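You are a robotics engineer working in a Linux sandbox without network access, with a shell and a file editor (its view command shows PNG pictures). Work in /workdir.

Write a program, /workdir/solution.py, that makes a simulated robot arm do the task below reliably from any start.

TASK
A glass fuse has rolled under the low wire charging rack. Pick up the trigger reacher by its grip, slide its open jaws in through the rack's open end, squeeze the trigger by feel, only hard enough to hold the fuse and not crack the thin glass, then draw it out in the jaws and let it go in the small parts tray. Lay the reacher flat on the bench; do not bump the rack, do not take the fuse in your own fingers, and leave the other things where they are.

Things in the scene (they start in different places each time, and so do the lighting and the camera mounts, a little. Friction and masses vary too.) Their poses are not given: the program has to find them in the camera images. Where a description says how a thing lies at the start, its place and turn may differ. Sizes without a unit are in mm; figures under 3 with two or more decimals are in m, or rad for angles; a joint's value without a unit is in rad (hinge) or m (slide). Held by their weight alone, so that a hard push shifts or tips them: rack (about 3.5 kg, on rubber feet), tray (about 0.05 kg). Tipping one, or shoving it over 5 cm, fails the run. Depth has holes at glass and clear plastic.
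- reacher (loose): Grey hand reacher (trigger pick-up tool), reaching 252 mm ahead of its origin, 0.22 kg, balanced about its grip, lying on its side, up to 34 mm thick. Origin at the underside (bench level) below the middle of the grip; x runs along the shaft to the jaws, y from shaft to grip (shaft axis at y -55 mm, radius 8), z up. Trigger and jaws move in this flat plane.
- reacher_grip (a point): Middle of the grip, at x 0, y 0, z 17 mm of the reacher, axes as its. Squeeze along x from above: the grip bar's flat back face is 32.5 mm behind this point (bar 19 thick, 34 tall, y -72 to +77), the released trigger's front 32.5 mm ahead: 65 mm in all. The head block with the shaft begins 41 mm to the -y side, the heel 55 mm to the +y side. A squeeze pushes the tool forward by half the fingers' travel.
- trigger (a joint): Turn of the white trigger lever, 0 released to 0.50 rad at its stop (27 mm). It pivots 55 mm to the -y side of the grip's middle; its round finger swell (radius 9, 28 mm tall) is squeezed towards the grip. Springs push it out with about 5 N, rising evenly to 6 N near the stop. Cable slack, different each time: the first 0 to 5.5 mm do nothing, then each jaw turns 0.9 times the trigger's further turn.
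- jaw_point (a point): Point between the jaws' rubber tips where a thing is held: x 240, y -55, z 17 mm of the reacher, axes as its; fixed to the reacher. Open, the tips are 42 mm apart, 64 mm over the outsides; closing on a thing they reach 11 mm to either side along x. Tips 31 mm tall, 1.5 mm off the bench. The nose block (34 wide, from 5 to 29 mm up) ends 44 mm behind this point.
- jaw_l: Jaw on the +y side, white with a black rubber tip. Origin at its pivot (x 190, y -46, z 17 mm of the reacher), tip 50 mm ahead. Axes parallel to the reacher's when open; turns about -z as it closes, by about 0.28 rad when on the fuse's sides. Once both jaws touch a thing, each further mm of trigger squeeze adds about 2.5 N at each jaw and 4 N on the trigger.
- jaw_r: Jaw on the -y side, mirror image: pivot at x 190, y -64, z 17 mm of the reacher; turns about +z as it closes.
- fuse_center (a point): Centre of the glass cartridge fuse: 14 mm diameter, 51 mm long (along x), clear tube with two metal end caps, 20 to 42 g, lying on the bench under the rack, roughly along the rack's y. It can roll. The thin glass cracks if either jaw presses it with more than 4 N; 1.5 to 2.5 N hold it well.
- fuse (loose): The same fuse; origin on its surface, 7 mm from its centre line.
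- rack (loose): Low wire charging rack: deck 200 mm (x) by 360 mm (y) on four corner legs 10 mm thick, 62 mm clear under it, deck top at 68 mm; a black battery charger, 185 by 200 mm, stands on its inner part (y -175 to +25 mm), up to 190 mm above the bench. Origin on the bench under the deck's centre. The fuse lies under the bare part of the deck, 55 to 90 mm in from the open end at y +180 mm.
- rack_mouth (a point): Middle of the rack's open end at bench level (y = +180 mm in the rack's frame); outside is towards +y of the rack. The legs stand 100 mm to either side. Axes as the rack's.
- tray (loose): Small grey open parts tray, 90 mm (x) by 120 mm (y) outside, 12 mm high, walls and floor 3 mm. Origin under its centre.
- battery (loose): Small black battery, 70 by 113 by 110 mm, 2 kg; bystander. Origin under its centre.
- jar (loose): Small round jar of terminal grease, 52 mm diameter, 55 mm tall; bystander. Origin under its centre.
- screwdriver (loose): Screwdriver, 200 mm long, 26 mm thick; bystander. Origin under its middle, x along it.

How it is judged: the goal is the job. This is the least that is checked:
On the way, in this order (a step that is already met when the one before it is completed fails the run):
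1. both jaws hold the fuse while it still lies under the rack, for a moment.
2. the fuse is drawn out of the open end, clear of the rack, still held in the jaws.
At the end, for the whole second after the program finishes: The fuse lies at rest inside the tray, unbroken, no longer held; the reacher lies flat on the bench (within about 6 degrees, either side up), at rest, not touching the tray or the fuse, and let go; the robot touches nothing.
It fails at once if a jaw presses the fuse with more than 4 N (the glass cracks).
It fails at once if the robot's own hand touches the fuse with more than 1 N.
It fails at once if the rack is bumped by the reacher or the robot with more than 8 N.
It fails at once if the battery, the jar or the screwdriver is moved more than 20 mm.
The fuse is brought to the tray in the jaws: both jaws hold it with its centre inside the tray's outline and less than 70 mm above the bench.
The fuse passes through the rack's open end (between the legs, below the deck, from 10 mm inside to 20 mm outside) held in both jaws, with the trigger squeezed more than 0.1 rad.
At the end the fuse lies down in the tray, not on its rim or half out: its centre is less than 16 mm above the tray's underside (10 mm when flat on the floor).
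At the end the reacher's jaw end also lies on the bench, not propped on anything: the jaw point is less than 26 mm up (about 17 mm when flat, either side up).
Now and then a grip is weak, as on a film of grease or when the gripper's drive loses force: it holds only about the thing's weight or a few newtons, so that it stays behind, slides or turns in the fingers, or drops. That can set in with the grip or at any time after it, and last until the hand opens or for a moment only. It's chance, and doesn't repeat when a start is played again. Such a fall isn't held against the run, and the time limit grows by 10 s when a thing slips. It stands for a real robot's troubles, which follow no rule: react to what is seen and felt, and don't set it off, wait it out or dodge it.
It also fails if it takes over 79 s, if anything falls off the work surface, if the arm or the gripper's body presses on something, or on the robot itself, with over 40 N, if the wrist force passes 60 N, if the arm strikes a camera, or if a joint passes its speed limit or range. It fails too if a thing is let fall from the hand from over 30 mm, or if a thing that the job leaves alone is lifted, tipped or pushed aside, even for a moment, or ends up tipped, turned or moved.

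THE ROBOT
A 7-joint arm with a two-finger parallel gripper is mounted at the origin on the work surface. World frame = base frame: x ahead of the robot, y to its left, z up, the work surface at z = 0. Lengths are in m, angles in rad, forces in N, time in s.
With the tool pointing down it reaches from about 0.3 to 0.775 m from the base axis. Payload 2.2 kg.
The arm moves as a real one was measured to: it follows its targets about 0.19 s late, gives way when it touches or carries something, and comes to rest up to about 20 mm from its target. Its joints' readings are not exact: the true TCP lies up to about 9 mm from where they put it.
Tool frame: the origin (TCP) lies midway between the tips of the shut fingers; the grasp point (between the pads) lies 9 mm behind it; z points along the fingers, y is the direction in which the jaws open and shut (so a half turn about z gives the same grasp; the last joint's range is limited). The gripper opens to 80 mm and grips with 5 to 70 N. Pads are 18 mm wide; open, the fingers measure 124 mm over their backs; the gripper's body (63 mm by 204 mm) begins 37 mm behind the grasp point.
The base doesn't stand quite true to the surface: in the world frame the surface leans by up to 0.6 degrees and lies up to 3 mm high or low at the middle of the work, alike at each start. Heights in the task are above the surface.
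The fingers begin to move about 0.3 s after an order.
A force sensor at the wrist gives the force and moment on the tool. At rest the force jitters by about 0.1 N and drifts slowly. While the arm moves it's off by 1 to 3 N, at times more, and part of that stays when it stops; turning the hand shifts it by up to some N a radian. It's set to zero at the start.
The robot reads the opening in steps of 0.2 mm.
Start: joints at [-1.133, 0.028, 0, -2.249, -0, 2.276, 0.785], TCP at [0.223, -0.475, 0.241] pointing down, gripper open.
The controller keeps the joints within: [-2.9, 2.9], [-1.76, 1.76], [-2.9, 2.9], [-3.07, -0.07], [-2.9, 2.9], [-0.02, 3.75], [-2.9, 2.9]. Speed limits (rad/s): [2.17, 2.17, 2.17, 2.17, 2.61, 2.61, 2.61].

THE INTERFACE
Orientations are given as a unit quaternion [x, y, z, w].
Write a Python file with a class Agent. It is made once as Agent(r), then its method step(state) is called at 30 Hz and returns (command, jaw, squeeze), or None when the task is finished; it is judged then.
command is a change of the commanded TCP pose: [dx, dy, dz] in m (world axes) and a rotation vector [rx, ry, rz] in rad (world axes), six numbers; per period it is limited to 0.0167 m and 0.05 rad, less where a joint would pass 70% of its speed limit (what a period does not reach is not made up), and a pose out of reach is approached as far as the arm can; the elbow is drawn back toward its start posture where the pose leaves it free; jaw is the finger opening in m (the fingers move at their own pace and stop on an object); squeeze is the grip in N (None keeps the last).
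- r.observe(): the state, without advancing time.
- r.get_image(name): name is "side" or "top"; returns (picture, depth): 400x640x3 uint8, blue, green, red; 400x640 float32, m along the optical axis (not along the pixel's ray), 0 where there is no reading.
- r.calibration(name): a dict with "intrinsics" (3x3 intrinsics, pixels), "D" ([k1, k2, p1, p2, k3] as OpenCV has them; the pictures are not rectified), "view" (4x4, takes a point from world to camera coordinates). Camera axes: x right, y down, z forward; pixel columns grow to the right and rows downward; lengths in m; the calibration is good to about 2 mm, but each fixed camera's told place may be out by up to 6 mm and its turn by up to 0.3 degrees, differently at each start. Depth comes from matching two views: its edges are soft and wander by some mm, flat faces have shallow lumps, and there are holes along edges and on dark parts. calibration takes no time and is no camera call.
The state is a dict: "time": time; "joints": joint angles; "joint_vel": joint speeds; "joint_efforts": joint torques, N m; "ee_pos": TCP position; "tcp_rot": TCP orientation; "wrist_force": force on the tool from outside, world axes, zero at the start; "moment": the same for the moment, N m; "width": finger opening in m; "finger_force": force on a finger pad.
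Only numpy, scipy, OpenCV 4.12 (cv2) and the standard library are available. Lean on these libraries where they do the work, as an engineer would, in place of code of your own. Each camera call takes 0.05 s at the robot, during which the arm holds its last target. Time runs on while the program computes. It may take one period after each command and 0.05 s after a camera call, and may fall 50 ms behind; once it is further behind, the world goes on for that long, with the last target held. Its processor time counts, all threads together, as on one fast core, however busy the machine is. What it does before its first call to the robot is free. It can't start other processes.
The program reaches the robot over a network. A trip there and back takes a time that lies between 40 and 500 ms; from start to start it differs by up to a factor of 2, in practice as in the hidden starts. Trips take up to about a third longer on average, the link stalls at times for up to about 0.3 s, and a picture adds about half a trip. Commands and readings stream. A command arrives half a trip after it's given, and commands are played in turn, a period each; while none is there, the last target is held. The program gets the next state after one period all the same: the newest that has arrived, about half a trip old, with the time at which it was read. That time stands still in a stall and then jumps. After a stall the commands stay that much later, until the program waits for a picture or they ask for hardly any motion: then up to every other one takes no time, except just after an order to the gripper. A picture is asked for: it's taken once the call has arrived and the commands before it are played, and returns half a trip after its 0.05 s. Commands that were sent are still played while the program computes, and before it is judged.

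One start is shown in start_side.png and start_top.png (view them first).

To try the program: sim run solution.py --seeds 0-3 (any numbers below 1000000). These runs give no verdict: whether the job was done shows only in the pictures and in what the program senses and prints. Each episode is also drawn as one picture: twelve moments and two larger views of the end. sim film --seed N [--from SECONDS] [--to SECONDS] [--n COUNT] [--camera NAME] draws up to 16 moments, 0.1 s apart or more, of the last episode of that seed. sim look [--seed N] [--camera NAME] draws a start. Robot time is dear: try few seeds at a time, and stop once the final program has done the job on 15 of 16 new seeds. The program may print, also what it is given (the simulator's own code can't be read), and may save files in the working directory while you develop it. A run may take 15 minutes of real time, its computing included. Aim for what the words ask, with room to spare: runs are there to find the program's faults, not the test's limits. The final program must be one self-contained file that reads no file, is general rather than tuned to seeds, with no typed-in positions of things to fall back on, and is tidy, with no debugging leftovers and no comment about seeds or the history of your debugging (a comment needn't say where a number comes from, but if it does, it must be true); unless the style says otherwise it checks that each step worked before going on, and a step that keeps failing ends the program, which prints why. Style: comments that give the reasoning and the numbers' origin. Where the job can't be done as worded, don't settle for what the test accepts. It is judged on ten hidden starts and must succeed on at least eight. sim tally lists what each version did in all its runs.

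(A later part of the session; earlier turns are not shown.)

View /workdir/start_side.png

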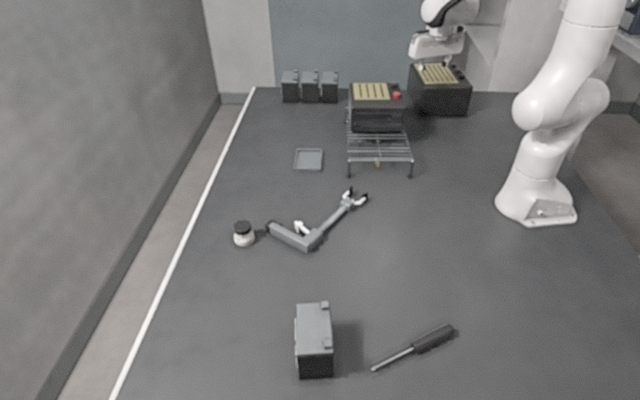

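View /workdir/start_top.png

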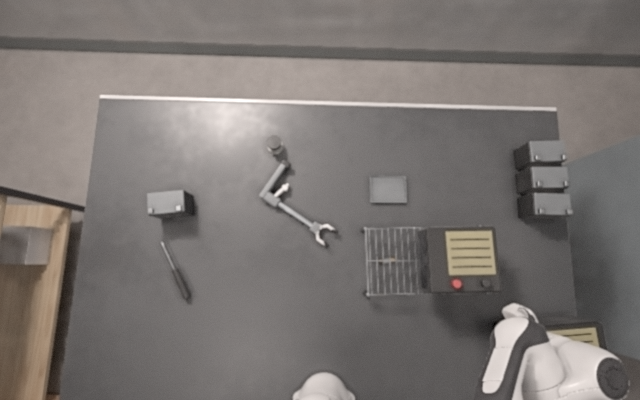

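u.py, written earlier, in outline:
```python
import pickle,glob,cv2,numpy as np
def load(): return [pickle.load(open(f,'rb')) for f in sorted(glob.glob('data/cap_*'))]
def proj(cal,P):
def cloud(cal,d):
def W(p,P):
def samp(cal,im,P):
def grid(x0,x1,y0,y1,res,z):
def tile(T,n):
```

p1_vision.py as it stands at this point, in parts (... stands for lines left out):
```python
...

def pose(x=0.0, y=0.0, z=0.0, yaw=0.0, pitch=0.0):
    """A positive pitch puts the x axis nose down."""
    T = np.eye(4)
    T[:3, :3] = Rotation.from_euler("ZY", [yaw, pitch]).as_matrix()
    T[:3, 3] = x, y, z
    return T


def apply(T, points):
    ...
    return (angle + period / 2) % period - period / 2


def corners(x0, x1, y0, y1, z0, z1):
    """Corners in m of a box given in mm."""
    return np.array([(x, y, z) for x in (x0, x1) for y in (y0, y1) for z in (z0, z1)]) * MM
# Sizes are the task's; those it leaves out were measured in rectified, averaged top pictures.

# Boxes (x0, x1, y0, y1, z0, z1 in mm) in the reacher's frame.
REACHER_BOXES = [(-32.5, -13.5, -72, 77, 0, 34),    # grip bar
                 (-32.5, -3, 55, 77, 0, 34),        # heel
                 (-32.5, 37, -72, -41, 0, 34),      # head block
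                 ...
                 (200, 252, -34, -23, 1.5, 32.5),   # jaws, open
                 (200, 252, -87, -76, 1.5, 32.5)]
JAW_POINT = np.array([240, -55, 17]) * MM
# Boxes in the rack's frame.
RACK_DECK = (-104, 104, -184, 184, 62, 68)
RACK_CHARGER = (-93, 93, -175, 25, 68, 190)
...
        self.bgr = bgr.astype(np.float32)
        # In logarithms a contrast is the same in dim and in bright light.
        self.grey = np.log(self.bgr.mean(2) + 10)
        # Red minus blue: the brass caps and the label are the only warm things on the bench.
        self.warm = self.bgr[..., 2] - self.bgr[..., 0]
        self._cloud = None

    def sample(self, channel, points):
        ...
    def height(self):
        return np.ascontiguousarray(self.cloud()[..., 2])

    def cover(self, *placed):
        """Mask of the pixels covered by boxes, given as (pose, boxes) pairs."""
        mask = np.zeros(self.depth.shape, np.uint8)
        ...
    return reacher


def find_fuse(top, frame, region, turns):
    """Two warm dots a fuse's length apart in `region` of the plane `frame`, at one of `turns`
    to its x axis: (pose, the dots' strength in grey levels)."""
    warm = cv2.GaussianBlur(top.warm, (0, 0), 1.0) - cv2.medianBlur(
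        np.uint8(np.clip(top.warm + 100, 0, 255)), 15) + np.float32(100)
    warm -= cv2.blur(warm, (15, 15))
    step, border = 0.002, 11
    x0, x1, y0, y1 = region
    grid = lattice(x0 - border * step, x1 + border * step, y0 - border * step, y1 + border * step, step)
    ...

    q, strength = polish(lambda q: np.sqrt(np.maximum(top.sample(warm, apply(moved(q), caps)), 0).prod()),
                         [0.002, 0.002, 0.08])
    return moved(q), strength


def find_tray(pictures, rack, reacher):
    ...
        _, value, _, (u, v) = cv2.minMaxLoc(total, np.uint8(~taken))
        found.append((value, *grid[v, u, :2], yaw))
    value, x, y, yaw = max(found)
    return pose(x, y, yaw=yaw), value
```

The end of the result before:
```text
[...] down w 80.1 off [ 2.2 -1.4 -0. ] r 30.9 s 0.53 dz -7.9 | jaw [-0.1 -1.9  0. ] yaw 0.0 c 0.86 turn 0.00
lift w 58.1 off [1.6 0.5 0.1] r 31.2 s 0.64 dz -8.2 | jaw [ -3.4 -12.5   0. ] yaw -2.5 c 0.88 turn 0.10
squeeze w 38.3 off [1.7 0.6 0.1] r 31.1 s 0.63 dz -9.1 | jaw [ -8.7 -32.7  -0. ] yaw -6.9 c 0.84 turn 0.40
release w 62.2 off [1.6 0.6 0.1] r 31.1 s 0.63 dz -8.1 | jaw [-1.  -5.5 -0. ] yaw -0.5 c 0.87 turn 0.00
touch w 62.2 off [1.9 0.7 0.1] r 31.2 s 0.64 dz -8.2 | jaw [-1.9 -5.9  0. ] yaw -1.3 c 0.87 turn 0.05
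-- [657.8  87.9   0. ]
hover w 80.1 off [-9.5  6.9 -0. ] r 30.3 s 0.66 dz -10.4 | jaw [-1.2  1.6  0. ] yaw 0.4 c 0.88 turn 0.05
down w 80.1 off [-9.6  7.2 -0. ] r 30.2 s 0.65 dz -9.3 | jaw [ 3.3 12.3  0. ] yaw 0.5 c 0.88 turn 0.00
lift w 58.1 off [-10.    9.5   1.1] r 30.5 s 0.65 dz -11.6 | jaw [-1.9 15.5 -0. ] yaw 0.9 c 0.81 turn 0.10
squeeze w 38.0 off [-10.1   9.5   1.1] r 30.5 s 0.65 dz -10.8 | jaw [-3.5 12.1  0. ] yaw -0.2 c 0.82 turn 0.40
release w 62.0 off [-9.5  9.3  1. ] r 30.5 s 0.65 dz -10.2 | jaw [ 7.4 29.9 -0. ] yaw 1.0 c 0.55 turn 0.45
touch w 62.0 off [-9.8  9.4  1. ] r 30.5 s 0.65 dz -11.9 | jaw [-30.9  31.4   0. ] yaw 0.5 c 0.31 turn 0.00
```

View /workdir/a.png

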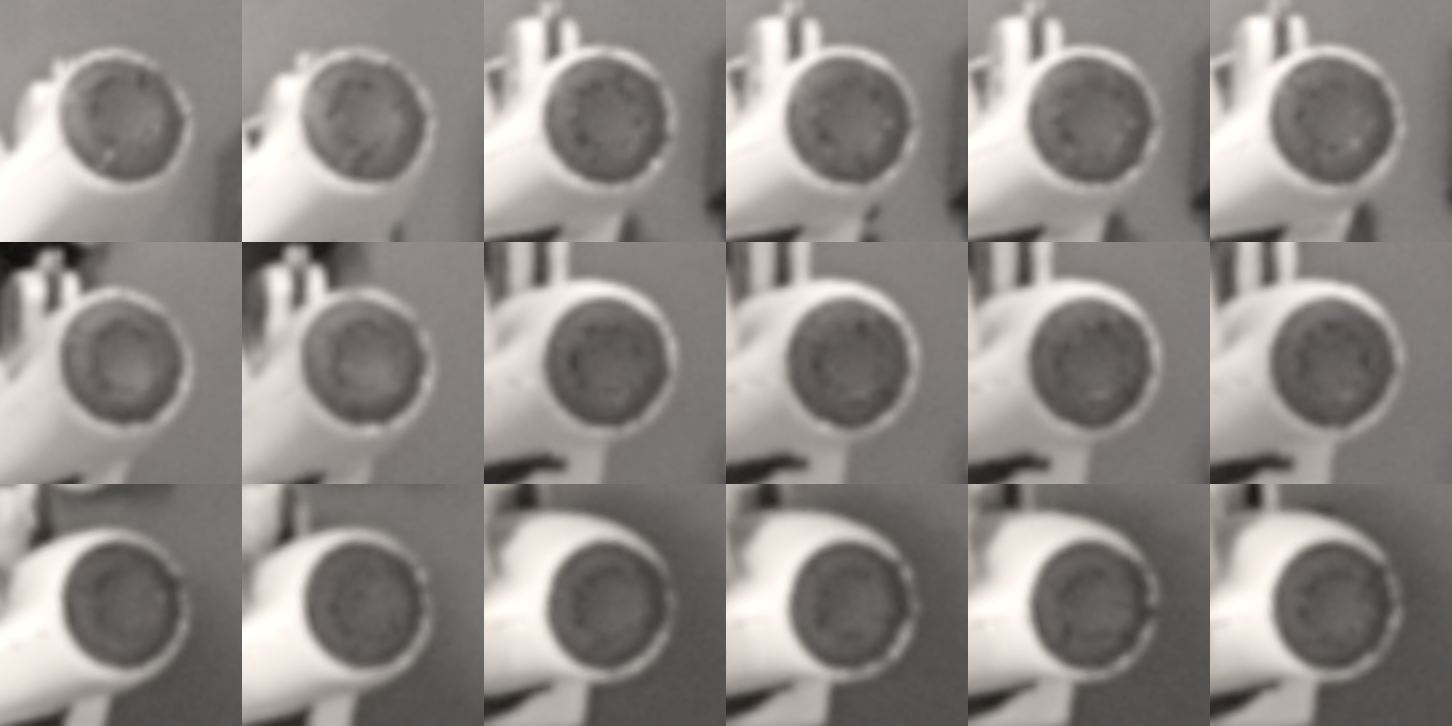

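```bash
cd /workdir; python3 - <<'E'
s=open('p1_vision.py').read()
s='''"""Fetch a glass fuse from under a wire rack with a trigger reacher and put it in a tray.

Everything is planned in the world as the top camera sees it. The arm is tied to that world by
finding the dark cap on its wrist in the picture; heights near the bench are found by touch, and
the squeeze by the force on the finger pads. The job is written as generators that yield once per
control period.
"""
from collections import deque
from itertools import islice, product

'''+s
s=s.replace('''def corners(''','''def difference(A, B):
    """Shift and rotation vector, in world axes, that take B to A."""
    return np.r_[A[:3, 3] - B[:3, 3], Rotation.from_matrix(A[:3, :3] @ B[:3, :3].T).as_rotvec()]


def displaced(T, change):
    """Inverse of `difference`."""
    out = pose(*(T[:3, 3] + change[:3]))
    out[:3, :3] = Rotation.from_rotvec(change[3:]).as_matrix() @ T[:3, :3]
    return out


def corners(''',1)
s=s.replace('''    T = np.eye(4)
    T[:3, :3] = Rotation.from_euler("ZY", [yaw, pitch]).as_matrix()
    T[:3, 3] = x, y, z
    return T
''','''    cy, sy, cp, sp = np.cos(yaw), np.sin(yaw), np.cos(pitch), np.sin(pitch)
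    return np.array([[cy * cp, -sy, cy * sp, x], [sy * cp, cy, sy * sp, y], [-sp, 0, cp, z], [0, 0, 0, 1]])
''')
a=s.index('REACHER_BOXES = [');b=s.index('# Boxes in the rack')
s=s[:a]+'''REACHER_BODY = [(-32.5, -13.5, -72, 77, 0, 34),     # grip bar
                (-32.5, -3, 55, 77, 0, 34),         # heel
                (-32.5, 37, -72, -41, 0, 34),       # head block
                (12, 32, -41, 15, 3, 31),           # trigger
                (37, 167, -63, -47, 9, 25),         # shaft
                (167, 196, -72, -38, 5, 29)]        # nose block
OPEN_JAWS = [(200, 252, -34, -23, 1.5, 32.5), (200, 252, -87, -76, 1.5, 32.5)]
# Jaws round the fuse, or just opened from it, and the fuse itself.
LOADED_JAWS = [(196, 226, -83, -27, 5, 29), (226, 252, -77, -33, 1.5, 32.5), (214, 266, -62, -48, 1.5, 15)]
REACHER_BOXES = REACHER_BODY + OPEN_JAWS
TIPS = np.array([240, -55, 1.5]) * MM               # below the jaw point, level with the tips' underside
# The hand on the grip, in the reacher's frame. The pads' middle is 21 mm up: a little above the
# grip's middle, which keeps the fingertips 12 mm off the bench.
HAND = np.array([[0, 1, 0, 0], [1, 0, 0, 0], [0, 0, -1, 0.012], [0, 0, 0, 1.0]])
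HAND_BOXES = [(-62, 62, -11, 11, 12, 58), (-102, 102, -32, 32, 58, 135), (-55, 55, -55, 55, 135, 250)]
# The dark round cap on the wrist lies on the tool's axis (measured in top pictures and their depth).
WRIST_CAP_BEHIND, WRIST_CAP_RADIUS = 0.289, 0.031
'''+s[b:]
s=s.replace('''        self.warm = self.bgr[..., 2] - self.bgr[..., 0]
''','').replace('''        # Red minus blue: the brass caps and the label are the only warm things on the bench.
''','')
s=s.replace('''    def cover(self''','''    def warm_spots(self):
        """Small spots that are redder than the light's own tint; the fuse's brass caps are such."""
        blue, green, red = cv2.split(self.bgr)
        tint = np.median(((red - blue) / (green + 1))[::6, ::6])
        warm = red - blue - tint * green
        return cv2.GaussianBlur(warm, (0, 0), 1.0) - cv2.blur(warm, (15, 15))

    def cover(self''')
a=s.index('def find_fuse');b=s.index('    step, border = 0.002, 11')
s=s[:a]+'''def find_fuse(top, rack, frame, region, turns):
    """Two warm spots a fuse's length apart in `region` (x0, x1, y0, y1) of the plane `frame`, at
    one of `turns` to its x axis: the fuse's pose, or None."""
    warm = top.warm_spots()
    warm[cv2.dilate(top.cover((rack, [RACK_CHARGER])) | (top.height() > 0.1), np.ones((5, 5))) > 0] = 0
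'''+s[b:]
s=s.replace('''    return moved(q), strength
''','''    top.strength = strength
    return moved(q) if strength > 3.0 else None     # in grey levels
''')
s=s.replace('''    return pose(x, y, yaw=yaw), value
''','''    if value < 0.1:
        raise Failure("the tray is not to be seen")
    return pose(x, y, yaw=yaw)


def find_bystanders(top, rack, reacher):
    """Points of all else that stands on the bench, as columns from each top downwards."""
    known = cv2.dilate(top.cover((rack, [RACK_DECK, RACK_CHARGER] + RACK_LEGS), (reacher, REACHER_BOXES)),
                       np.ones((7, 7)))
    height = cv2.medianBlur(top.height(), 3)
    # Lumps in the depth stay under 15 mm; the opening removes stray pixels.
    raised = cv2.morphologyEx(np.uint8((height > 0.015) & (height < 0.2) & (known == 0)),
                              cv2.MORPH_OPEN, np.ones((2, 2))) > 0
    points = np.c_[top.cloud()[raised][:, :2], height[raised]]
    points = points[((points[:, :2] > BENCH[::2]) & (points[:, :2] < BENCH[1::2])).all(1)]
    columns = np.vstack([points * (1, 1, share) for share in (1.0, 0.75, 0.5, 0.25)])
    return columns[np.unique(np.round(columns / (0.008, 0.008, 0.02)), axis=0, return_index=True)[1]]


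def find_wrist_cap(top, hand):
    """How far the wrist is seen from where `hand` puts it (x, y), or None."""
    angles = np.linspace(0, 2 * np.pi, 48, endpoint=False)
    ring = np.c_[np.cos(angles), np.sin(angles), 0 * angles]
    rings = apply(hand @ pose(z=-WRIST_CAP_BEHIND),
                  [ring * (WRIST_CAP_RADIUS + 0.004), ring * (WRIST_CAP_RADIUS - 0.004)])

    def contrast(shifts):
        values = top.sample(top.grey, rings.reshape(1, -1, 3) + shifts[:, None]).reshape(len(shifts), 2, -1)
        return np.tanh(2 * (values[:, 0] - values[:, 1])).mean(1)

    shifts = lattice(-0.024, 0.024, -0.024, 0.024, 0.003).reshape(-1, 3)
    start = shifts[contrast(shifts).argmax()]
    q, best = polish(lambda q: contrast((start + (*q, 0))[None])[0], [0.002, 0.002])
    return start[:2] + q if best > 0.3 else None
''')
open('p1_vision.py','w').write(s)
E
cat > p2_plan.py <<'E'


# ---------------------------------------------------------------- planning
# A stance is (x, y, z, yaw, pitch) of the reacher's origin. The empty hand uses the stance of the
# reacher that it would be holding.

# Travelling, the tips are 19 mm up and the tool nearly level: 7 mm over the tray's rim and 12 mm
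# under the deck. Working, it is nose down, so that with the tips on the bench or on the tray's
# floor all the rest of it still clears the rim.
TRAVEL_HEIGHT, TRAVEL_PITCH, WORK_PITCH = 0.019, 0.04, 0.15
ROOM = 0.014            # clearance that is enough; where it cannot be had, the most is taken
LEAST_ROOM = 0.002
REACH = (0.33, 0.745)   # the arm's 0.3 to 0.775 m, less its errors


def with_wrist_yaw(stance):
    """The same stance with the yaw counted from the middle of the last joint's range, so that
    moves between stances never turn through that joint's ends. Also returns that joint's angle."""
    middle = np.arctan2(stance[1], stance[0]) - np.pi / 4
    joint = wrap(middle - stance[3])
    return np.r_[stance[:3], middle - joint, stance[4]], joint


def stance_of(T):
    return with_wrist_yaw(np.r_[T[:3, 3], yaw_of(T), -np.arcsin(T[2, 0])])[0]


def tips_at(xy, yaw, height=TRAVEL_HEIGHT, pitch=TRAVEL_PITCH):
    return stance_of(pose(*xy, height, yaw, pitch) @ pose(*-TIPS))


def tips_of(stance):
    return apply(pose(*stance), TIPS)


def at_height(stance, height=TRAVEL_HEIGHT, pitch=TRAVEL_PITCH):
    return tips_at(tips_of(stance)[:2], stance[3], height, pitch)


def shifted(stance, ahead=0.0, left=0.0, up=0.0):
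    return np.r_[stance[:3] + apply(pose(yaw=stance[3]), (ahead, left, up)), stance[3:]]


def reachable(stance):
    return REACH[0] < np.hypot(*stance[:2]) < REACH[1] and abs(with_wrist_yaw(stance)[1]) < 2.7


def path_length(a, b):
    """Longest way that the grip or the tips go."""
    return max(np.linalg.norm(b[:3] - a[:3]), np.linalg.norm(tips_of(b) - tips_of(a)), 0.2 * abs(b[3] - a[3]))


def clearance(boxes, path, points, good_enough=ROOM, give_up=-1.0):
    """Least gap between boxes carried along a path of stances and obstacle points. Heights are
    known about twice as well as places, so a gap in height counts double."""
    boxes = np.array(boxes) * MM
    low, high = boxes[:, ::2], boxes[:, 1::2]
    stances = [path[0]] + [a + (b - a) * u for a, b in zip(path, path[1:])
                           for u in np.linspace(0, 1, int(path_length(a, b) / 0.012) + 2)[1:]]
    least = good_enough
    for stance in stances:
        T = pose(*stance)
        local = (points - T[:3, 3]) @ T[:3, :3]
        local = local[((local > low.min(0) - least) & (local < high.max(0) + least)).all(1), None]
        if len(local):
            gaps = np.maximum(np.maximum(low - local, local - high), 0) * (1, 1, 2)
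            least = min(least, np.sqrt((gaps ** 2).sum(-1).min()))
            if least <= give_up:
                break
    return least


def roomiest(options, boxes, points, what, enough=ROOM):
    """The first of the paths `options` that has enough clearance, or else the one with the most."""
    best, most = None, LEAST_ROOM
    for path in options:
        if all(map(reachable, path[1:])):
            room = clearance(boxes, path, points, enough, most)
            if room >= enough:
                return path
            if room > most:
                best, most = path, room + 0.0005    # a later option must be clearly better
    if best is None:
        raise Failure(f"there is no room {what}")
    return best


class Scene:
    """Where the things that stay put are, and ways between them."""

    def __init__(self, rack, tray, bystanders):
        self.rack, self.tray = rack, tray
        # The rack as points: the deck's underside and rim, the legs, the charger's near upright edges.
        frame = [stroke((x, -184, z), (x, 184, z), step=8) for x in (-104, 104) for z in (62, 68)]
        frame += [stroke((-104, y, 62), (104, y, 62), step=8) for y in range(184, -100, -20)]
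        frame += [stroke((x + dx, y + dy, 0), (x + dx, y + dy, 62), step=8)
                  for x, y, dx, dy in product((-100, 100), (-180, 180), (-5, 5), (-5, 5))]
        frame += [stroke((-93, -175, z), (-93, 25, z), (93, 25, z), (93, -175, z), step=15) for z in (100, 145, 190)]
        rim = stroke((-43, -58, 12), (43, -58, 12), (43, 58, 12), (-43, 58, 12), (-43, -58, 12), step=6)
        self.obstacles = np.vstack([apply(rack, np.vstack(frame)), apply(tray, rim), bystanders])

    def by_rack(self, stance):
        """Is the tool's front half, or a fuse in its jaws, under the deck or within 25 mm of it?"""
        outline = stroke((120, -87, 0), (266, -87, 0), (266, -23, 0), (120, -23, 0), step=25)
        local = apply(np.linalg.inv(self.rack) @ pose(*stance), outline)
        return (abs(local[:, :2]) < (0.125, RACK_MOUTH + 0.025)).all(1).any()

    def outside(self, stance):
        """The stance drawn back along the shaft until it is clear of the rack."""
        while self.by_rack(stance):
            stance = shifted(stance, -0.01)
        return stance

    def way_in(self, xy, yaw, floor):
        """From outside the rack to above a spot, and down to 1 mm over its floor."""
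        above = tips_at(xy, yaw)
        return [self.outside(above), above, at_height(above, floor + 0.0025, WORK_PITCH)]

    def way_to_fuse(self, fuse):
        """Along the fuse if there is room; the closing jaws can turn it by some 20 degrees."""
        ways = (self.way_in(fuse[:2, 3], yaw_of(fuse) + end + np.radians(skew), 0.0)
                for skew in (0, 4, -4, 8, -8, 12, -12, 17, -17, 22, -22)
                for end in sorted((0, np.pi), key=lambda end: abs(wrap(yaw_of(fuse) + end - yaw_of(self.rack) + np.pi / 2))))
        mouth_first = (way for way in ways if not self.by_rack(way[1]) or self.through_mouth(way))
        return roomiest(mouth_first, REACHER_BOXES + HAND_BOXES, self.obstacles, "to reach the fuse")

    def through_mouth(self, way):
        return apply(np.linalg.inv(self.rack), tips_of(way[0]))[1] > RACK_MOUTH

    def way_to_tray(self):
        """To the tray's middle and along the rack if there is room, else off centre or askew."""
        options = sorted(product(range(-80, 81, 8), (0, 9, -9, 18, -18), (0, 12, -12, 24, -24)),
                         key=lambda o: abs(o[0]) / 2 + abs(o[1]) * 1.5 + abs(o[2]))
        ways = (self.way_in(apply(self.tray, (x * MM, y * MM, 0))[:2],
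                            yaw_of(self.rack) - np.pi / 2 + np.radians(turn), 0.003) for turn, x, y in options)
        return roomiest(ways, REACHER_BODY + LOADED_JAWS + HAND_BOXES, self.obstacles, "to reach the tray", 0.011)

    def way_between(self, start, goal, jaws):
        """Straight if there is room, else coming in along the shaft or over the top."""
        boxes = REACHER_BODY + jaws + HAND_BOXES
        enough = min(clearance(boxes, [end], self.obstacles) for end in (start, goal)) - 0.001
        options = sorted(product((0, 0.06), (0, 0.05, 0.1, 0.16, 0.22), (0, 0.03, 0.065, 0.12)),
                         key=lambda o: o[0] + o[1] + 3 * o[2])

        def way(out, back, up):
            first, last = shifted(start, -out), shifted(goal, -back)
            return [start, first, shifted(first, up=up), shifted(last, up=up), last, goal]

        return roomiest((way(*o) for o in options), boxes, self.obstacles, "to carry the reacher",
                        max(enough, LEAST_ROOM))

    def resting_place(self, near, fuse):
        """The nearest place where the reacher can lie well clear of everything."""
        spots = sorted(product(np.arange(-0.24, 0.121, 0.03), np.arange(-0.24, 0.241, 0.03)), key=lambda s: np.hypot(*s))
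        places = (shifted(np.r_[near[:2], 0, near[3], 0], *spot) for spot in spots)
        # The bench between the tray's walls and under the deck is free, but no place to leave it.
        taken = [self.obstacles * (1, 1, 0), apply(self.tray, lattice(-0.04, 0.04, -0.05, 0.05, 0.02).reshape(-1, 3))]
        if fuse is not None:
            taken.append(fuse[None, :3, 3])
        boxes = REACHER_BOXES + [(-102, 102, -32, 32, 0, 135)]
        return roomiest(([place, place] for place in places), boxes, np.vstack(taken), "to lay the reacher down", 0.03)[0]

    def slide_for_grip(self, reacher, fuse):
        """The hand's body is 204 mm long and may not fit beside a neighbour of the grip. Then:
        (stance that pinches the shaft, shift that frees the grip). None if the hand fits."""
        if clearance(HAND_BOXES, [reacher], self.obstacles) >= 0.012:
            return None
        pinches = (shifted(reacher, along, TIPS[1]) + (0, 0, 0, np.pi / 2, 0) for along in (0.06, 0.08, 0.10, 0.12, 0.14))
        pinch = roomiest(([with_wrist_yaw(p)[0]] * 2 for p in pinches), HAND_BOXES, self.obstacles, "to pinch the shaft")[0]
        low = np.vstack([self.obstacles, apply(fuse, stroke((-25, 0, 0), (25, 0, 0)))])
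        had = clearance(REACHER_BOXES, [reacher], low, 0.008) - 0.001
        for spot in sorted(product(np.arange(-0.09, 0.091, 0.01), repeat=2), key=lambda s: np.hypot(*s)):
            moved = shifted(reacher, *spot)
            if (reachable(moved) and clearance(HAND_BOXES, [moved], self.obstacles, 0.022) >= 0.022
                    and clearance(REACHER_BOXES, [reacher, moved], low, had) >= had
                    and clearance(HAND_BOXES, [pinch, pinch + moved - reacher], self.obstacles, 0.008) >= 0.008):
                return pinch, moved - reacher
        raise Failure("there is no room for the hand at the grip")
E
cat > p3_ctl.py <<'E'


# ---------------------------------------------------------------- the arm

class Arm:
    """Makes the measured TCP follow `goal`. Friction and load leave the arm 5 to 15 mm short, so
    that shortfall is estimated and added to the command. Each reading is compared with the
    command that caused it, `lag` periods earlier, which keeps the loop calm on a slow link."""

    LEVER = np.array([1, 1, 1, 0.24, 0.24, 0.24])   # a turn counts by what it does at the jaws

    def __init__(self, state):
        self.time, self.adapting = -1.0, True
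        self.read(state)
        self.goal = self.sent = self.tcp
        self.shortfall = np.zeros(6)
        self.past = deque([(self.goal, self.shortfall)] * 60, maxlen=60)    # newest first
        self.lags = deque([14], maxlen=45)

    def read(self, state):
        self.fresh, self.time = state["time"] > self.time, state["time"]
        self.tcp = pose(*state["ee_pos"])
        self.tcp[:3, :3] = Rotation.from_quat(state["tcp_rot"]).as_matrix()

    @property
    def lag(self):
        return int(np.clip(np.median(self.lags), 7, 40))

    def error(self):
        return np.linalg.norm(difference(self.goal, self.tcp) * self.LEVER)

    def command(self):
        if self.fresh:
            self._estimate()
        change = difference(displaced(self.goal, self.shortfall), self.sent)
        change /= max(1, np.linalg.norm(change[:3]) / 0.0166, np.linalg.norm(change[3:]) / 0.049)
        self.sent = displaced(self.sent, change)
        self.past.appendleft((self.goal, self.shortfall))
        return change

    def _estimate(self):
        goals = np.array([goal for goal, _ in self.past])
        errors = np.c_[goals[:, :3, 3] - self.tcp[:3, 3],
                       Rotation.from_matrix(goals[:, :3, :3] @ self.tcp[:3, :3].T).as_rotvec()]
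        sizes = np.linalg.norm(errors * self.LEVER, axis=1)
        speeds = np.linalg.norm(np.diff(errors, axis=0) * self.LEVER, axis=1) / DT
        nearest = sizes[:-1].argmin()
        if speeds[nearest] > 0.1:       # only a brisk move shows the lag
            self.lags.append(nearest + 1)
        if self.adapting:
            lag = self.lag
            match = lag - 4 + sizes[lag - 4:lag + 4].argmin()
            # In a brisk move most of the error is corner cutting, which passes by itself.
            gain = 0.13 / (1 + speeds[match] / 0.1)
            needed = np.clip(self.past[lag - 1][1] + errors[match], -0.03 / self.LEVER, 0.03 / self.LEVER)
            self.shortfall = self.shortfall + gain * (needed - self.shortfall)


# ---------------------------------------------------------------- the job

class GripLost(Failure):
    """The reacher is not, or no longer, well held: it has to be taken anew."""


class FuseMissed(Failure):
    """The fuse is not where it should be, but the reacher is still held."""


OPEN = 0.080
RELEASED = 0.065        # opening at which the fingers meet the grip and the released trigger
CARRYING = 0.062        # the trigger's 5 N spring holds the tool; the jaws are 37 to 42 mm open
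# The jaws meet the fuse after 0.28 / 0.9 rad of trigger (17 mm) plus 0 to 5.5 mm of slack, so at
# an opening of 48 to 42.5 mm. Empty, they were measured to meet each other below 40.5 mm.
BEFORE_FUSE, EMPTY = 0.050, 0.0405
# 4 N more on the trigger are 2.5 N at each jaw, so 3.2 N give 2 N: half of what cracks the glass.
HOLD_FORCE = 3.2
# The trigger's round swell rolls on the pad and swings the tool in the fingers. Measured: 0.004 rad
# per mm of squeeze, 20 mm at the jaws in all. The hand turns against it.
SWING = -4.0
FAST, BRISK, SLOW = 0.40, 0.17, 0.085       # mean speeds, m/s: empty hand, with the tool, by the rack
ATTEMPTS = 4


class Agent:
    def __init__(self, robot):
        self.top, self.side = Camera(robot, "top"), Camera(robot, "side")
        self.arm = None
        self.states = deque(maxlen=8)       # the latest distinct readings, newest first
        self.jaw, self.squeeze = OPEN, 20.0
        self.offset = np.zeros(3)           # true place of the hand minus the joints' reading
        self.seat = np.eye(4)               # how the reacher sits in the hand, beyond the model
        self.travel = 0.0                   # of the trigger
        self.holding = False                # the reacher is in the hand
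        self.watching = False               # and its grip is being checked in every period
        self.spring = None                  # while the fuse is held: the trigger's force without it
        self.scene = self.reacher = self.fuse = self.stance = None
        self.job = self.run()

    def step(self, state):
        self.arm = self.arm or Arm(state)
        if self.states:
            self.arm.read(state)
        if self.arm.fresh:
            self.states.appendleft(state)
        try:
            next(self.job)
        except StopIteration:
            return None
        return self.arm.command(), self.jaw, self.squeeze

    def say(self, text):
        print(f"{self.arm.time:5.1f} s  {text}")

    # ---- sensing

    def recent(self, key, count=4):
        return np.array([state[key] for state in islice(self.states, count)])

    def mean(self, key, count=4):
        return self.recent(key, count).mean(0)

    def in_hand(self):
        """The reacher's pose in the TCP's frame; it swings about the pad on the grip bar."""
        back = RELEASED / 2
        return (np.linalg.inv(HAND) @ pose(self.travel / 2 - back, yaw=SWING * self.travel)
                @ pose(back) @ self.seat)

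    def tool(self):
        """The reacher's pose now, going by the joints."""
        return pose(*self.offset) @ self.arm.tcp @ self.in_hand()

    def rebase(self):
        """After the model has changed: the stance that the present goal now stands for."""
        self.stance = stance_of(pose(*self.offset) @ self.arm.goal @ self.in_hand())

    def check_grip(self):
        force = self.recent("finger_force", 5)
        if force.max() < 3.0:
            raise GripLost(f"the grip has gone slack ({force[0]:.1f} N)")
        if self.spring is not None and force.max() < self.spring + 1.0:
            raise FuseMissed("the jaws have lost the fuse")

    def look(self):
        """A top picture with the arm at rest; it ties the hand to the camera's world."""
        picture = self.top.shoot()
        yield from self.wait(DT)
        seen = find_wrist_cap(picture, pose(z=self.offset[2]) @ self.arm.tcp)
        if seen is not None:
            self.offset[:2] = seen
            self.rebase()
        picture.tied = seen is not None
        return picture

    def look_at_jaws(self):
        """Find the jaws in the picture and correct the reacher's seat in the hand."""
        picture = yield from self.look()
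        expected = self.tool()
        turn = 0.02 if self.spring is None else 0.28
        front = Ridges((12, (110, -55, 20), (162, -55, 20)), *jaw_lines(turn))
        seen, contrast = fit_ridges(picture, front, expected, 0.021, (0.2, -0.055, 0))
        ahead, left, _ = apply(np.linalg.inv(expected) @ seen, TIPS) - TIPS
        nose = apply(seen, lattice(0.172, 0.192, -0.064, -0.046, 0.003, 0.029))
        rise = np.median(picture.sample(picture.height(), nose) - nose[..., 2])
        self.say(f"jaws seen {ahead / MM:.0f} mm ahead, {left / MM:.0f} mm left, {rise / MM:.0f} mm up, contrast {contrast:.2f} off {np.round(self.offset/MM,1)}")
        if contrast < 0.4 or abs(ahead) > 0.012 or abs(left) > 0.022 or abs(rise + 0.003) > 0.014:
            raise GripLost("the reacher has moved in the fingers")
        swing = left / TIPS[0]
        self.seat = self.seat @ pose(ahead + swing * TIPS[1], yaw=swing)
        self.rebase()
        return picture

    def locate_fuse(self, picture):
        """Where it last was if it is still there, else anywhere on the bench."""
        rack, turns = self.scene.rack, np.radians(np.arange(-90, 90, 6))
        near = pose(*self.fuse[:2, 3], FUSE_RADIUS, yaw_of(self.fuse))
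        for frame, region in ((near, (-0.03, 0.03, -0.04, 0.04)), (pose(z=FUSE_RADIUS), BENCH)):
            fuse = find_fuse(picture, rack, frame, region, turns)
            if fuse is not None:
                self.fuse = fuse
                return True
        return False

    def fuse_in_tray(self):
        centre = apply(np.linalg.inv(self.scene.tray), self.fuse[:3, 3])
        return (abs(centre[:2]) < TRAY_HALF - 0.003).all()

    # ---- moving

    def hold(self, stance):
        """One period with `stance` as the goal."""
        self.stance = stance
        self.arm.goal = pose(*-self.offset) @ pose(*stance) @ np.linalg.inv(self.in_hand())
        yield
        if self.watching:
            self.check_grip()

    def wait(self, seconds, until=lambda: False):
        for _ in range(max(1, round(seconds / DT))):
            yield from self.hold(self.stance)
            if until():
                return True
        return False

    def move(self, goal, speed, stop=lambda: False):
        """A straight move with a smooth start and end; True if `stop` cut it short."""
        start = self.stance
        length = path_length(start, goal)
        if length < 0.0002:
            return False
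        # Short moves are limited by an acceleration of 1 m/s^2.
        count = int(max(length / speed, np.sqrt(6 * length)) / DT) + 1
        for u in np.arange(1, count + 1) / count:
            yield from self.hold(start + (goal - start) * u * u * (3 - 2 * u))
            if stop():
                return True
        return False

    def settle(self, tolerance, stop=lambda: False):
        """Wait for the commands under way, then until the arm has arrived; True if stopped."""
        if not (yield from self.wait(self.arm.lag * DT, stop)):
            yield from self.wait(1.2, lambda: self.arm.error() < tolerance or stop())
        return stop()

    def pushed_up(self, newtons):
        """A test for the upward force having risen by `newtons` from now."""
        start = self.mean("wrist_force", 8)[2]
        return lambda: self.mean("wrist_force", 3)[2] - start > newtons

    def set_jaw(self, opening, speed):
        """Work the trigger while the hand turns so that the tool stays put."""
        for self.jaw in np.linspace(self.jaw, opening, int(abs(opening - self.jaw) / speed / DT) + 2)[1:]:
            self.travel = RELEASED - self.jaw
            yield from self.hold(self.stance)

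    def carry_to(self, goal):
        """Out from under the rack if need be, then to `goal`, at travelling height."""
        yield from self.withdraw()
        jaws = OPEN_JAWS if self.spring is None else LOADED_JAWS
        for stance in self.scene.way_between(self.stance, goal, jaws)[1:]:
            yield from self.move(stance, BRISK)

    def withdraw(self):
        if tips_of(self.stance)[2] < TRAVEL_HEIGHT - 0.005:
            yield from self.move(at_height(self.stance), SLOW)
            yield from self.settle(0.004)
        yield from self.move(self.scene.outside(self.stance), SLOW)

    def touch_down(self, floor):
        """Lower the tips until they touch a floor of that height, then lift them just off it."""
        yield from self.move(at_height(self.stance, floor + 0.009, WORK_PITCH), SLOW)
        yield from self.settle(0.002)
        # The wrist's force is too rough for this, but 0.25 N at the tips are 0.06 N m of moment.
        right = -pose(yaw=self.stance[3])[:3, 1]
        free = self.mean("moment", 6) @ right

        def load():
            return self.mean("moment", 3) @ right - free

        while load() < 0.06:
            if tips_of(self.stance)[2] < floor - 0.018:
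                raise GripLost("the tips did not meet the bench")
            yield from self.hold(shifted(self.stance, up=-0.008 * DT))
        # At this pitch the tips' front edge, which touches, is 1.6 mm below their middle.
        error = floor + 0.0016 - apply(self.tool(), TIPS)[2]
        self.say(f"touched {-error / MM:.1f} mm above the expected height")
        self.offset[2] += error
        self.arm.shortfall = self.arm.past[self.arm.lag][1]
        self.rebase()
        for gap in (0.001, 0.0025, 0.004):
            yield from self.move(at_height(self.stance, floor + 0.0016 + gap, WORK_PITCH), SLOW)
            yield from self.settle(0.001)
            self.say(f"load {load():.3f}")
            if load() < 0.06:
                break
            self.offset[2] -= 0.0

    # ---- the steps

    def survey(self):
        top, side = self.top.shoot(), self.side.shoot()
        rack = find_rack(top)
        self.reacher = find_reacher(top, rack)
        self.fuse = find_fuse(top, rack, rack @ pose(z=FUSE_RADIUS), (-0.085, 0.085, 0.06, 0.16),
                              np.radians(np.arange(30, 151, 6)))
        if self.fuse is None:
            raise Failure("the fuse is not to be seen under the rack")
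        self.scene = Scene(rack, find_tray([top, side], rack, self.reacher), find_bystanders(top, rack, self.reacher))
        yield from self.wait(DT)

    def lower_hand(self, stance):
        """Bring the open hand down round a part of the reacher; it comes from 120 mm above."""
        above = shifted(stance, up=0.12)
        # From the start the hand has to pass the charger; it keeps its height until it is across.
        across = above + (0, 0, max(0.0, self.stance[2] - above[2]) * 0.7, 0, 0)
        yield from self.move(across, FAST)
        yield from self.settle(0.02)
        for _ in range(3):
            if (yield from self.look()).tied:
                break
        else:
            raise GripLost("the wrist is not to be seen")
        yield from self.move(above, FAST)
        yield from self.move(shifted(stance, up=0.04), BRISK)
        yield from self.settle(0.002)
        blocked = self.pushed_up(5.0)
        if (yield from self.move(stance, 0.045, blocked)) or (yield from self.settle(0.002, blocked)):
            height = self.tool()[2, 3]
            self.stance = np.r_[stance[:2], height + 0.008, stance[3:]]
            if height > 0.008:      # lower than that it is the bench that the fingertips have met
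                raise GripLost("a finger came down on the reacher")
            self.offset[2] -= height + 0.012
            yield from self.move(stance, SLOW)
            yield from self.settle(0.002)

    def open_and_rise(self):
        self.holding = self.watching = self.arm.adapting = False
        self.spring, self.jaw, self.squeeze = None, OPEN, 20.0
        yield from self.wait(2.5, lambda: self.mean("width", 2) > 0.077)
        self.arm.adapting = True
        self.seat, self.travel = np.eye(4), 0.0
        self.rebase()
        yield from self.move(np.r_[self.stance[:2], max(0.12, self.stance[2]), self.stance[3:]], BRISK)

    def slide_reacher(self, pinch, shift):
        self.say("sliding the reacher by its shaft to make room at the grip")
        yield from self.lower_hand(pinch)
        self.arm.adapting, self.jaw, self.squeeze = False, 0.0, 25.0
        yield from self.wait(2.5, lambda: self.mean("finger_force") > 15)
        self.arm.adapting = True
        if abs(self.mean("width", 1) - 0.016) > 0.004:
            raise GripLost("the fingers did not close on the shaft")
        yield from self.move(shifted(pinch + shift, up=0.002), SLOW)
        yield from self.settle(0.003)
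        yield from self.move(pinch + shift, SLOW)
        self.reacher = pose(*shift[:3]) @ self.reacher
        yield from self.open_and_rise()

    def take_reacher(self):
        slide = self.scene.slide_for_grip(stance_of(self.reacher), self.fuse)
        if slide:
            yield from self.slide_reacher(*slide)
        yield from self.lower_hand(stance_of(self.reacher))
        self.arm.adapting, self.jaw, self.squeeze = False, 0.070, 10.0
        yield from self.set_jaw(CARRYING, 0.03)
        yield from self.wait(2.0, lambda: self.recent("width").max() < CARRYING + 0.0006)
        self.arm.adapting = True
        width, force = self.mean("width", 1), self.mean("finger_force", 2)
        if abs(width - CARRYING) > 0.001 or not 3.5 < force < 8.0:
            raise GripLost(f"the trigger is not between the pads ({width / MM:.1f} mm, {force:.1f} N)")
        self.holding = self.watching = True
        self.say(f"holding the reacher with {force:.1f} N")
        # Straight up first: pitching at once would press the tips on the bench.
        yield from self.move(shifted(self.stance, up=0.012), SLOW)

    def squeeze_on_fuse(self):
        """The gripper's own force limit stops the squeeze, so the link's delay cannot overdo it."""
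        self.arm.adapting, self.squeeze = False, 7.5
        yield from self.set_jaw(BEFORE_FUSE, 0.014)
        yield from self.wait(1.5, lambda: self.recent("width").max() < BEFORE_FUSE + 0.0006)
        # The spring rises by 1 N in 27 mm: about 0.2 N more where the jaws meet the fuse.
        spring = float(np.clip(self.mean("finger_force"), 4.3, 5.9)) + 0.2
        self.squeeze = spring + HOLD_FORCE

        def firm():
            return self.recent("finger_force", 3).min() > spring + 0.7 * HOLD_FORCE

        while self.jaw > EMPTY - 0.002 and not firm():
            self.jaw -= 0.006 * DT
            self.travel = RELEASED - max(self.jaw, 0.045)
            yield from self.hold(self.stance)
        yield from self.wait(1.2, firm)
        yield from self.wait(0.2)
        self.arm.adapting = True
        width, force = self.mean("width", 2), self.mean("finger_force", 2)
        if width > BEFORE_FUSE:
            raise GripLost(f"the trigger would not go in ({width / MM:.1f} mm, {force:.1f} N)")
        if not firm() or width < EMPTY:
            raise FuseMissed(f"the jaws closed on nothing ({width / MM:.1f} mm, {force:.1f} N)")
        # Only a little further than the fingers are, so that they cannot snap shut after a slip.
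        self.jaw, self.travel, self.spring = width - 0.0006, RELEASED - width, spring
        self.rebase()
        self.say(f"holding the fuse at {width / MM:.1f} mm with about {(force - spring) * 2.5 / 4:.1f} N a jaw")

    def fetch_fuse(self):
        way = self.scene.way_to_fuse(self.fuse)
        yield from self.carry_to(way[0])
        yield from self.settle(0.004)
        self.locate_fuse((yield from self.look_at_jaws()))
        way = self.scene.way_to_fuse(self.fuse)
        if path_length(self.stance, way[0]) > 0.03:
            yield from self.carry_to(way[0])
        yield from self.move(way[0], SLOW)
        yield from self.move(way[1], SLOW)
        yield from self.touch_down(0.0)
        yield from self.squeeze_on_fuse()
        yield from self.withdraw()

    def check_load(self):
        yield from self.settle(0.004)
        picture = yield from self.look_at_jaws()
        fuse = find_fuse(picture, self.scene.rack, self.tool() @ pose(*TIPS[:2], FUSE_RADIUS),
                         (-0.025, 0.025, -0.008, 0.008), np.radians(np.arange(-12, 13, 6)))
        if fuse is None:
            raise FuseMissed("the fuse is not to be seen in the jaws")
        self.say(f"fuse in jaws {np.round((apply(np.linalg.inv(self.tool()), fuse[:3, 3]) - TIPS) / MM, 1)} {picture.strength:.1f}")
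        self.fuse = fuse

    def deliver_fuse(self):
        yield from self.check_load()
        way = self.scene.way_to_tray()
        yield from self.carry_to(way[0])
        yield from self.check_load()
        yield from self.move(way[0], SLOW)
        yield from self.move(way[1], SLOW)
        yield from self.touch_down(0.003)
        # 8 mm of trigger free the fuse by 6 mm a side; wider, the jaws would near the tray's walls.
        self.spring, self.arm.adapting = None, False
        self.fuse = pose(*tips_of(self.stance)[:2], FUSE_RADIUS, self.stance[3])
        yield from self.set_jaw(self.jaw + 0.008, 0.012)
        yield from self.wait(1.5, lambda: self.mean("width", 2) > self.jaw - 0.0006)
        self.arm.adapting = True
        yield from self.withdraw()
        yield from self.set_jaw(CARRYING, 0.03)
        self.say("let the fuse go")

    def lay_down(self):
        place = self.scene.resting_place(self.scene.outside(self.stance), None if self.spring else self.fuse)
        yield from self.carry_to(at_height(place))
        return place

    def put_down(self, place):
        yield from self.move(shifted(place, up=0.010), SLOW)
        yield from self.settle(0.004)
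        self.watching = False
        # The bench has the tool when it takes most of its 2.2 N.
        landed = self.pushed_up(1.5)
        while not landed() and self.stance[2] > -0.018:
            yield from self.hold(shifted(self.stance, up=-0.015 * DT))
        self.say(f"landed at {self.tool()[2, 3] / MM:.1f}")
        self.stance = shifted(stance_of(self.tool()), up=-0.001)
        self.arm.shortfall = self.arm.past[self.arm.lag][1]
        yield from self.open_and_rise()

    def let_go_and_look(self):
        """Put the reacher down if it is still in the fingers, stand aside and find it again."""
        self.watching, self.arm.adapting = False, True
        if self.holding and self.mean("finger_force") > 0.8:
            yield from self.put_down((yield from self.lay_down()))
        else:
            yield from self.open_and_rise()
        yield from self.stand_aside()
        picture = self.top.shoot()
        self.reacher = find_reacher(picture, self.scene.rack)
        self.locate_fuse(picture)

    def stand_aside(self):
        """Up and round to the left, close in, where the arm hides none of the work."""
        bearing = max(np.arctan2(self.stance[1], self.stance[0]), 0.0) + 0.75
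        aside = np.array([0.42 * np.cos(bearing), 0.42 * np.sin(bearing), 0.2, bearing - np.pi / 2, 0])
        yield from self.move(aside, FAST)

    def work(self):
        if not self.holding:
            yield from self.take_reacher()
        yield from self.fetch_fuse()
        yield from self.deliver_fuse()
        place = yield from self.lay_down()
        if not self.locate_fuse(self.top.shoot()) or not self.fuse_in_tray():
            raise FuseMissed("the fuse is not to be seen in the tray")
        yield from self.put_down(place)

    def run(self):
        self.rebase()
        try:
            yield from self.survey()
            trouble = None
            for _ in range(ATTEMPTS):
                try:
                    if isinstance(trouble, FuseMissed):
                        self.spring, self.arm.adapting = None, True
                        yield from self.set_jaw(CARRYING, 0.03)
                        yield from self.withdraw()
                        yield from self.settle(0.004)
                        self.locate_fuse((yield from self.look_at_jaws()))
                    elif trouble:
                        yield from self.let_go_and_look()
                    if trouble and self.fuse_in_tray():
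                        if self.holding:
                            yield from self.put_down((yield from self.lay_down()))
                    else:
                        yield from self.work()
                    yield from self.settle(0.02)
                    self.say("done")
                    return
                except (GripLost, FuseMissed) as error:
                    trouble = error
                    self.say(f"trouble: {error}")
            raise Failure(f"{ATTEMPTS} attempts failed, the last because {trouble}")
        except Failure as error:
            self.say(f"giving up: {error}")
E
cat > dev_tail.py <<'E'


import pickle as _p, time as _t, traceback as _tb
_A=Agent
class _R:
    def __init__(s,r): s.r=r;s.pics=[];s.a=None
    def calibration(s,n): return s.r.calibration(n)
    def get_image(s,n):
        im=s.r.get_image(n);s.pics.append((s.a.arm.time,n,im));return im
class Agent(_A):
    def __init__(s,r):
        s.R=_R(r);s.R.a=s;super().__init__(s.R);s.log=[];s.id=_t.time_ns()%10**8;print('log',s.id)
    def step(s,st):
        try: o=super().step(st)
        except Exception: print(_tb.format_exc());o=None
        s.log.append(dict(st,goal=s.arm.goal,tcp=s.arm.tcp,sh=s.arm.shortfall,jaw=s.jaw,lag=s.arm.lag,tips=apply(s.tool(),TIPS),stance=s.stance))
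        if o is None:
            print('lag',s.arm.lag)
            s.R.get_image('top');s.R.get_image('side')
            _p.dump(dict(log=s.log,pics=s.R.pics,cal={n:s.R.calibration(n) for n in('top','side')},scene=s.scene and vars(s.scene)),open('data/run_%d.pkl'%s.id,'wb'))
        return o
E
cat > mk.sh <<'E'
cat p1_vision.py p2_plan.py p3_ctl.py > solution.py; cat solution.py dev_tail.py > dev.py
E
sh mk.sh
cat > tp.py <<'E'
from u import load,tile
from solution import *
import time
np.set_printoptions(suppress=True,precision=2)
class R:
    def __init__(s,d): s.d=d
    def calibration(s,n): return s.d[n+'_cal']
    def get_image(s,n): return s.d[n][1]
for i,d in enumerate(load()):
  try:
    r=R(d);top,side=[Camera(r,n).shoot() for n in('top','side')]
    rack=find_rack(top);re=find_reacher(top,rack)
    f=find_fuse(top,rack,rack@pose(z=.007),(-.085,.085,.06,.16),np.radians(np.arange(45,136,6)));s1=top.strength
    t0=time.time();f2=find_fuse(top,rack,pose(z=.007),BENCH,np.radians(np.arange(-90,90,6)));tb=time.time()-t0
    find_fuse(top,rack,pose(z=.007),(.22,.86,0,.66),np.radians(np.arange(-90,90,6)));s3=top.strength
    S=Scene(rack,find_tray([top,side],rack,re),find_bystanders(top,rack,re));t=[time.time()]
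    q=stance_of(re);sl=S.slide_for_grip(q,f);t.append(time.time())
    if sl: q=q+sl[1]
    w=S.way_to_fuse(f);t.append(time.time());c=lambda B,p:round(clearance(B+HAND_BOXES,p,S.obstacles,.03)*1e3)
    o=S.outside(at_height(q));w0=S.way_between(o,w[0],OPEN_JAWS);t.append(time.time())
    w2=S.way_to_tray();t.append(time.time());w1=S.way_between(w[0],w2[0],LOADED_JAWS);t.append(time.time())
    pl=S.resting_place(w2[0],S.tray);w3=S.way_between(w2[0],at_height(pl),OPEN_JAWS);t.append(time.time())
    L=lambda w:round(sum(path_length(a,b) for a,b in zip(w,w[1:]))*1e3)
    print(i,'f %.1f %.1f'%(s1,s3),np.linalg.norm(f2[:2,3]-f[:2,3])<.003,len(S.obstacles),'slide',sl and sl[1][:2],'out',c(REACHER_BOXES,[at_height(q),o]),'fuse',c(REACHER_BOXES,w),round(np.degrees(wrap(w[0][3]-yaw_of(f),np.pi))),'tray',c(REACHER_BODY+LOADED_JAWS,w2),round(np.degrees(w2[0][3])),apply(np.linalg.inv(S.tray),tips_of(w2[1]))[:2]*1e3,'len',L(w0),L(w1),L(w3),np.diff(t),round(tb,2))
  except Failure as e: print(i,e)
E
python3 tp.py
```

```text
0 f 11.7 2.5 True 1889 slide None out 30 fuse 21 12 tray 9 -72 [9. 0.] len 67 281 150 [0.   0.02 0.   0.2  0.01 0.01] 0.03
1 f 11.3 4.3 True 1869 slide None out 30 fuse 21 0 tray 9 -73 [ 9. -0.] len 210 224 120 [0.   0.   0.   0.14 0.01 0.01] 0.02
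2 f 17.6 2.7 True 1918 slide None out 30 fuse 21 0 tray 9 -73 [ 0. -0.] len 115 314 120 [0.   0.   0.   0.14 0.01 0.01] 0.02
3 f 18.0 3.6 True 1936 slide None out 30 fuse 21 0 tray 11 -84 [0. 0.] len 195 365 124 [0.   0.   0.   0.   0.02 0.01] 0.02
4 f 17.9 2.4 True 1920 slide [-0.02 -0.04] out 30 fuse 21 0 tray 11 -86 [0. 0.] len 201 330 124 [0.01 0.   0.   0.   0.01 0.01] 0.01
5 f 14.2 3.3 True 1940 slide None out 30 fuse 21 0 tray 14 -88 [ -0. -12.] len 231 184 120 [0.   0.   0.01 0.   0.01 0.01] 0.01
6 f 13.6 1.8 True 1840 slide None out 30 fuse 13 4 tray 11 -85 [ 0. -0.] len 132 65 120 [0.   0.04 0.   0.   0.   0.01] 0.01
7 f 22.1 3.1 True 1913 slide None out 13 fuse 17 0 tray 9 -75 [9. 0.] len 56 317 372 [0.   0.   0.   0.25 0.01 0.04] 0.01
8 f 17.2 3.0 True 1882 slide None out 30 fuse 21 0 tray 9 -70 [ 9. -0.] len 224 202 124 [0.   0.   0.   0.15 0.01 0.01] 0.01
9 f 15.7 2.7 True 1851 slide None out 30 fuse 21 0 tray 14 -88 [ -0. -12.] len 100 376 291 [0.   0.   0.   0.01 0.02 0.02] 0.02
10 f 11.6 4.1 True 1940 slide [-0.01 -0.03] out 30 fuse 21 0 tray 11 -86 [0. 0.] len 210 291 120 [0.   0.   0.   0.   0.01 0.01] 0.01
11 f 10.8 2.4 True 1941 slide None out 30 fuse 21 0 tray 11 -87 [0. 0.] len 222 169 120 [0.   0.   0.   0.   0.01 0.01] 0.02
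12 f 8.1 1.8 True 1930 slide None out 30 fuse 21 8 tray 9 -77 [0. 0.] len 40 253 127 [0.   0.01 0.   0.25 0.   0.01] 0.02
13 f 10.5 2.4 True 1906 slide [-0.   -0.04] out 24 fuse 14 -22 tray 8 -61 [9. 0.] len 87 88 0 [0.01 0.05 0.   1.06 0.   0.  ] 0.01
14 f 7.6 2.0 True 1914 slide None out 30 fuse 21 0 tray 11 -87 [0. 0.] len 153 348 134 [0.   0.   0.   0.   0.01 0.01] 0.02
15 f 4.7 2.1 True 1868 slide None out 30 fuse 21 0 tray 9 -72 [ 0. -0.] len 287 254 120 [0.   0.   0.   0.14 0.01 0.01] 0.01
16 f 11.2 1.9 True 1895 slide None out 30 fuse 21 0 tray 11 -92 [0. 0.] len 244 508 280 [0.   0.   0.   0.   0.03 0.03] 0.02
17 f 19.3 2.8 True 1926 slide [-0.   -0.04] out 30 fuse 21 0 tray 9 -80 [  9. -12.] len 41 348 283 [0.01 0.   0.   0.48 0.02 0.02] 0.02
18 f 14.5 2.3 True 1978 slide None out 23 fuse 21 0 tray 9 -60 [ 9. -0.] len 46 338 120 [0.   0.   0.   0.23 0.01 0.01] 0.01
19 f 15.3 1.6 True 1840 slide None out 30 fuse 21 0 tray 9 -64 [9. 0.] len 44 134 0 [0.   0.   0.   1.02 0.   0.  ] 0.02
20 f 11.4 2.8 True 1815 slide None out 30 fuse 21 0 tray 11 -88 [0. 0.] len 82 413 348 [0.   0.   0.   0.   0.02 0.04] 0.01
21 f 9.1 1.7 True 1793 slide [-0.01 -0.02] out 30 fuse 21 0 tray 11 -82 [-0.  0.] len 216 195 120 [0.   0.   0.   0.   0.   0.01] 0.01
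22 there is no room to carry the reacher
23 f 8.4 2.7 True 1868 slide None out 30 fuse 21 0 tray 11 -96 [ 0. -0.] len 99 347 194 [0.   0.   0.   0.   0.01 0.02] 0.02
24 f 6.9 3.0 True 1806 slide None out 30 fuse 21 0 tray 11 -90 [0. 0.] len 124 237 120 [0.   0.   0.   0.   0.01 0.01] 0.01
25 f 19.3 1.7 True 1826 slide None out 30 fuse 21 0 tray 11 -84 [0. 0.] len 252 403 120 [0.   0.   0.   0.   0.01 0.01] 0.01
26 f 12.5 3.0 True 1867 slide None out 30 fuse 21 0 tray 11 -95 [-0.  0.] len 186 350 124 [0.   0.   0.   0.   0.01 0.01] 0.01
27 f 21.4 2.8 True 1962 slide None out 30 fuse 21 0 tray 11 -92 [0. 0.] len 88 374 120 [0.   0.   0.   0.   0.02 0.01] 0.02
28 f 14.0 3.5 True 1871 slide [-0.04 -0.01] out 24 fuse 21 0 tray 11 -93 [ 0. -0.] len 212 298 120 [0.01 0.   0.   0.   0.01 0.01] 0.02
29 f 20.9 2.4 True 1830 slide None out 29 fuse 18 4 tray 11 -88 [ 0. -0.] len 211 132 120 [0.   0.01 0.   0.   0.   0.01] 0.02
30 f 11.0 2.3 True 1898 slide None out 30 fuse 21 0 tray 11 -89 [0. 0.] len 159 311 124 [0.   0.   0.   0.   0.01 0.01] 0.02
31 f 16.5 1.9 True 1896 slide None out 25 fuse 21 0 tray 11 -90 [-0.  0.] len 175 370 150 [0.   0.   0.   0.   0.01 0.01] 0.01
```

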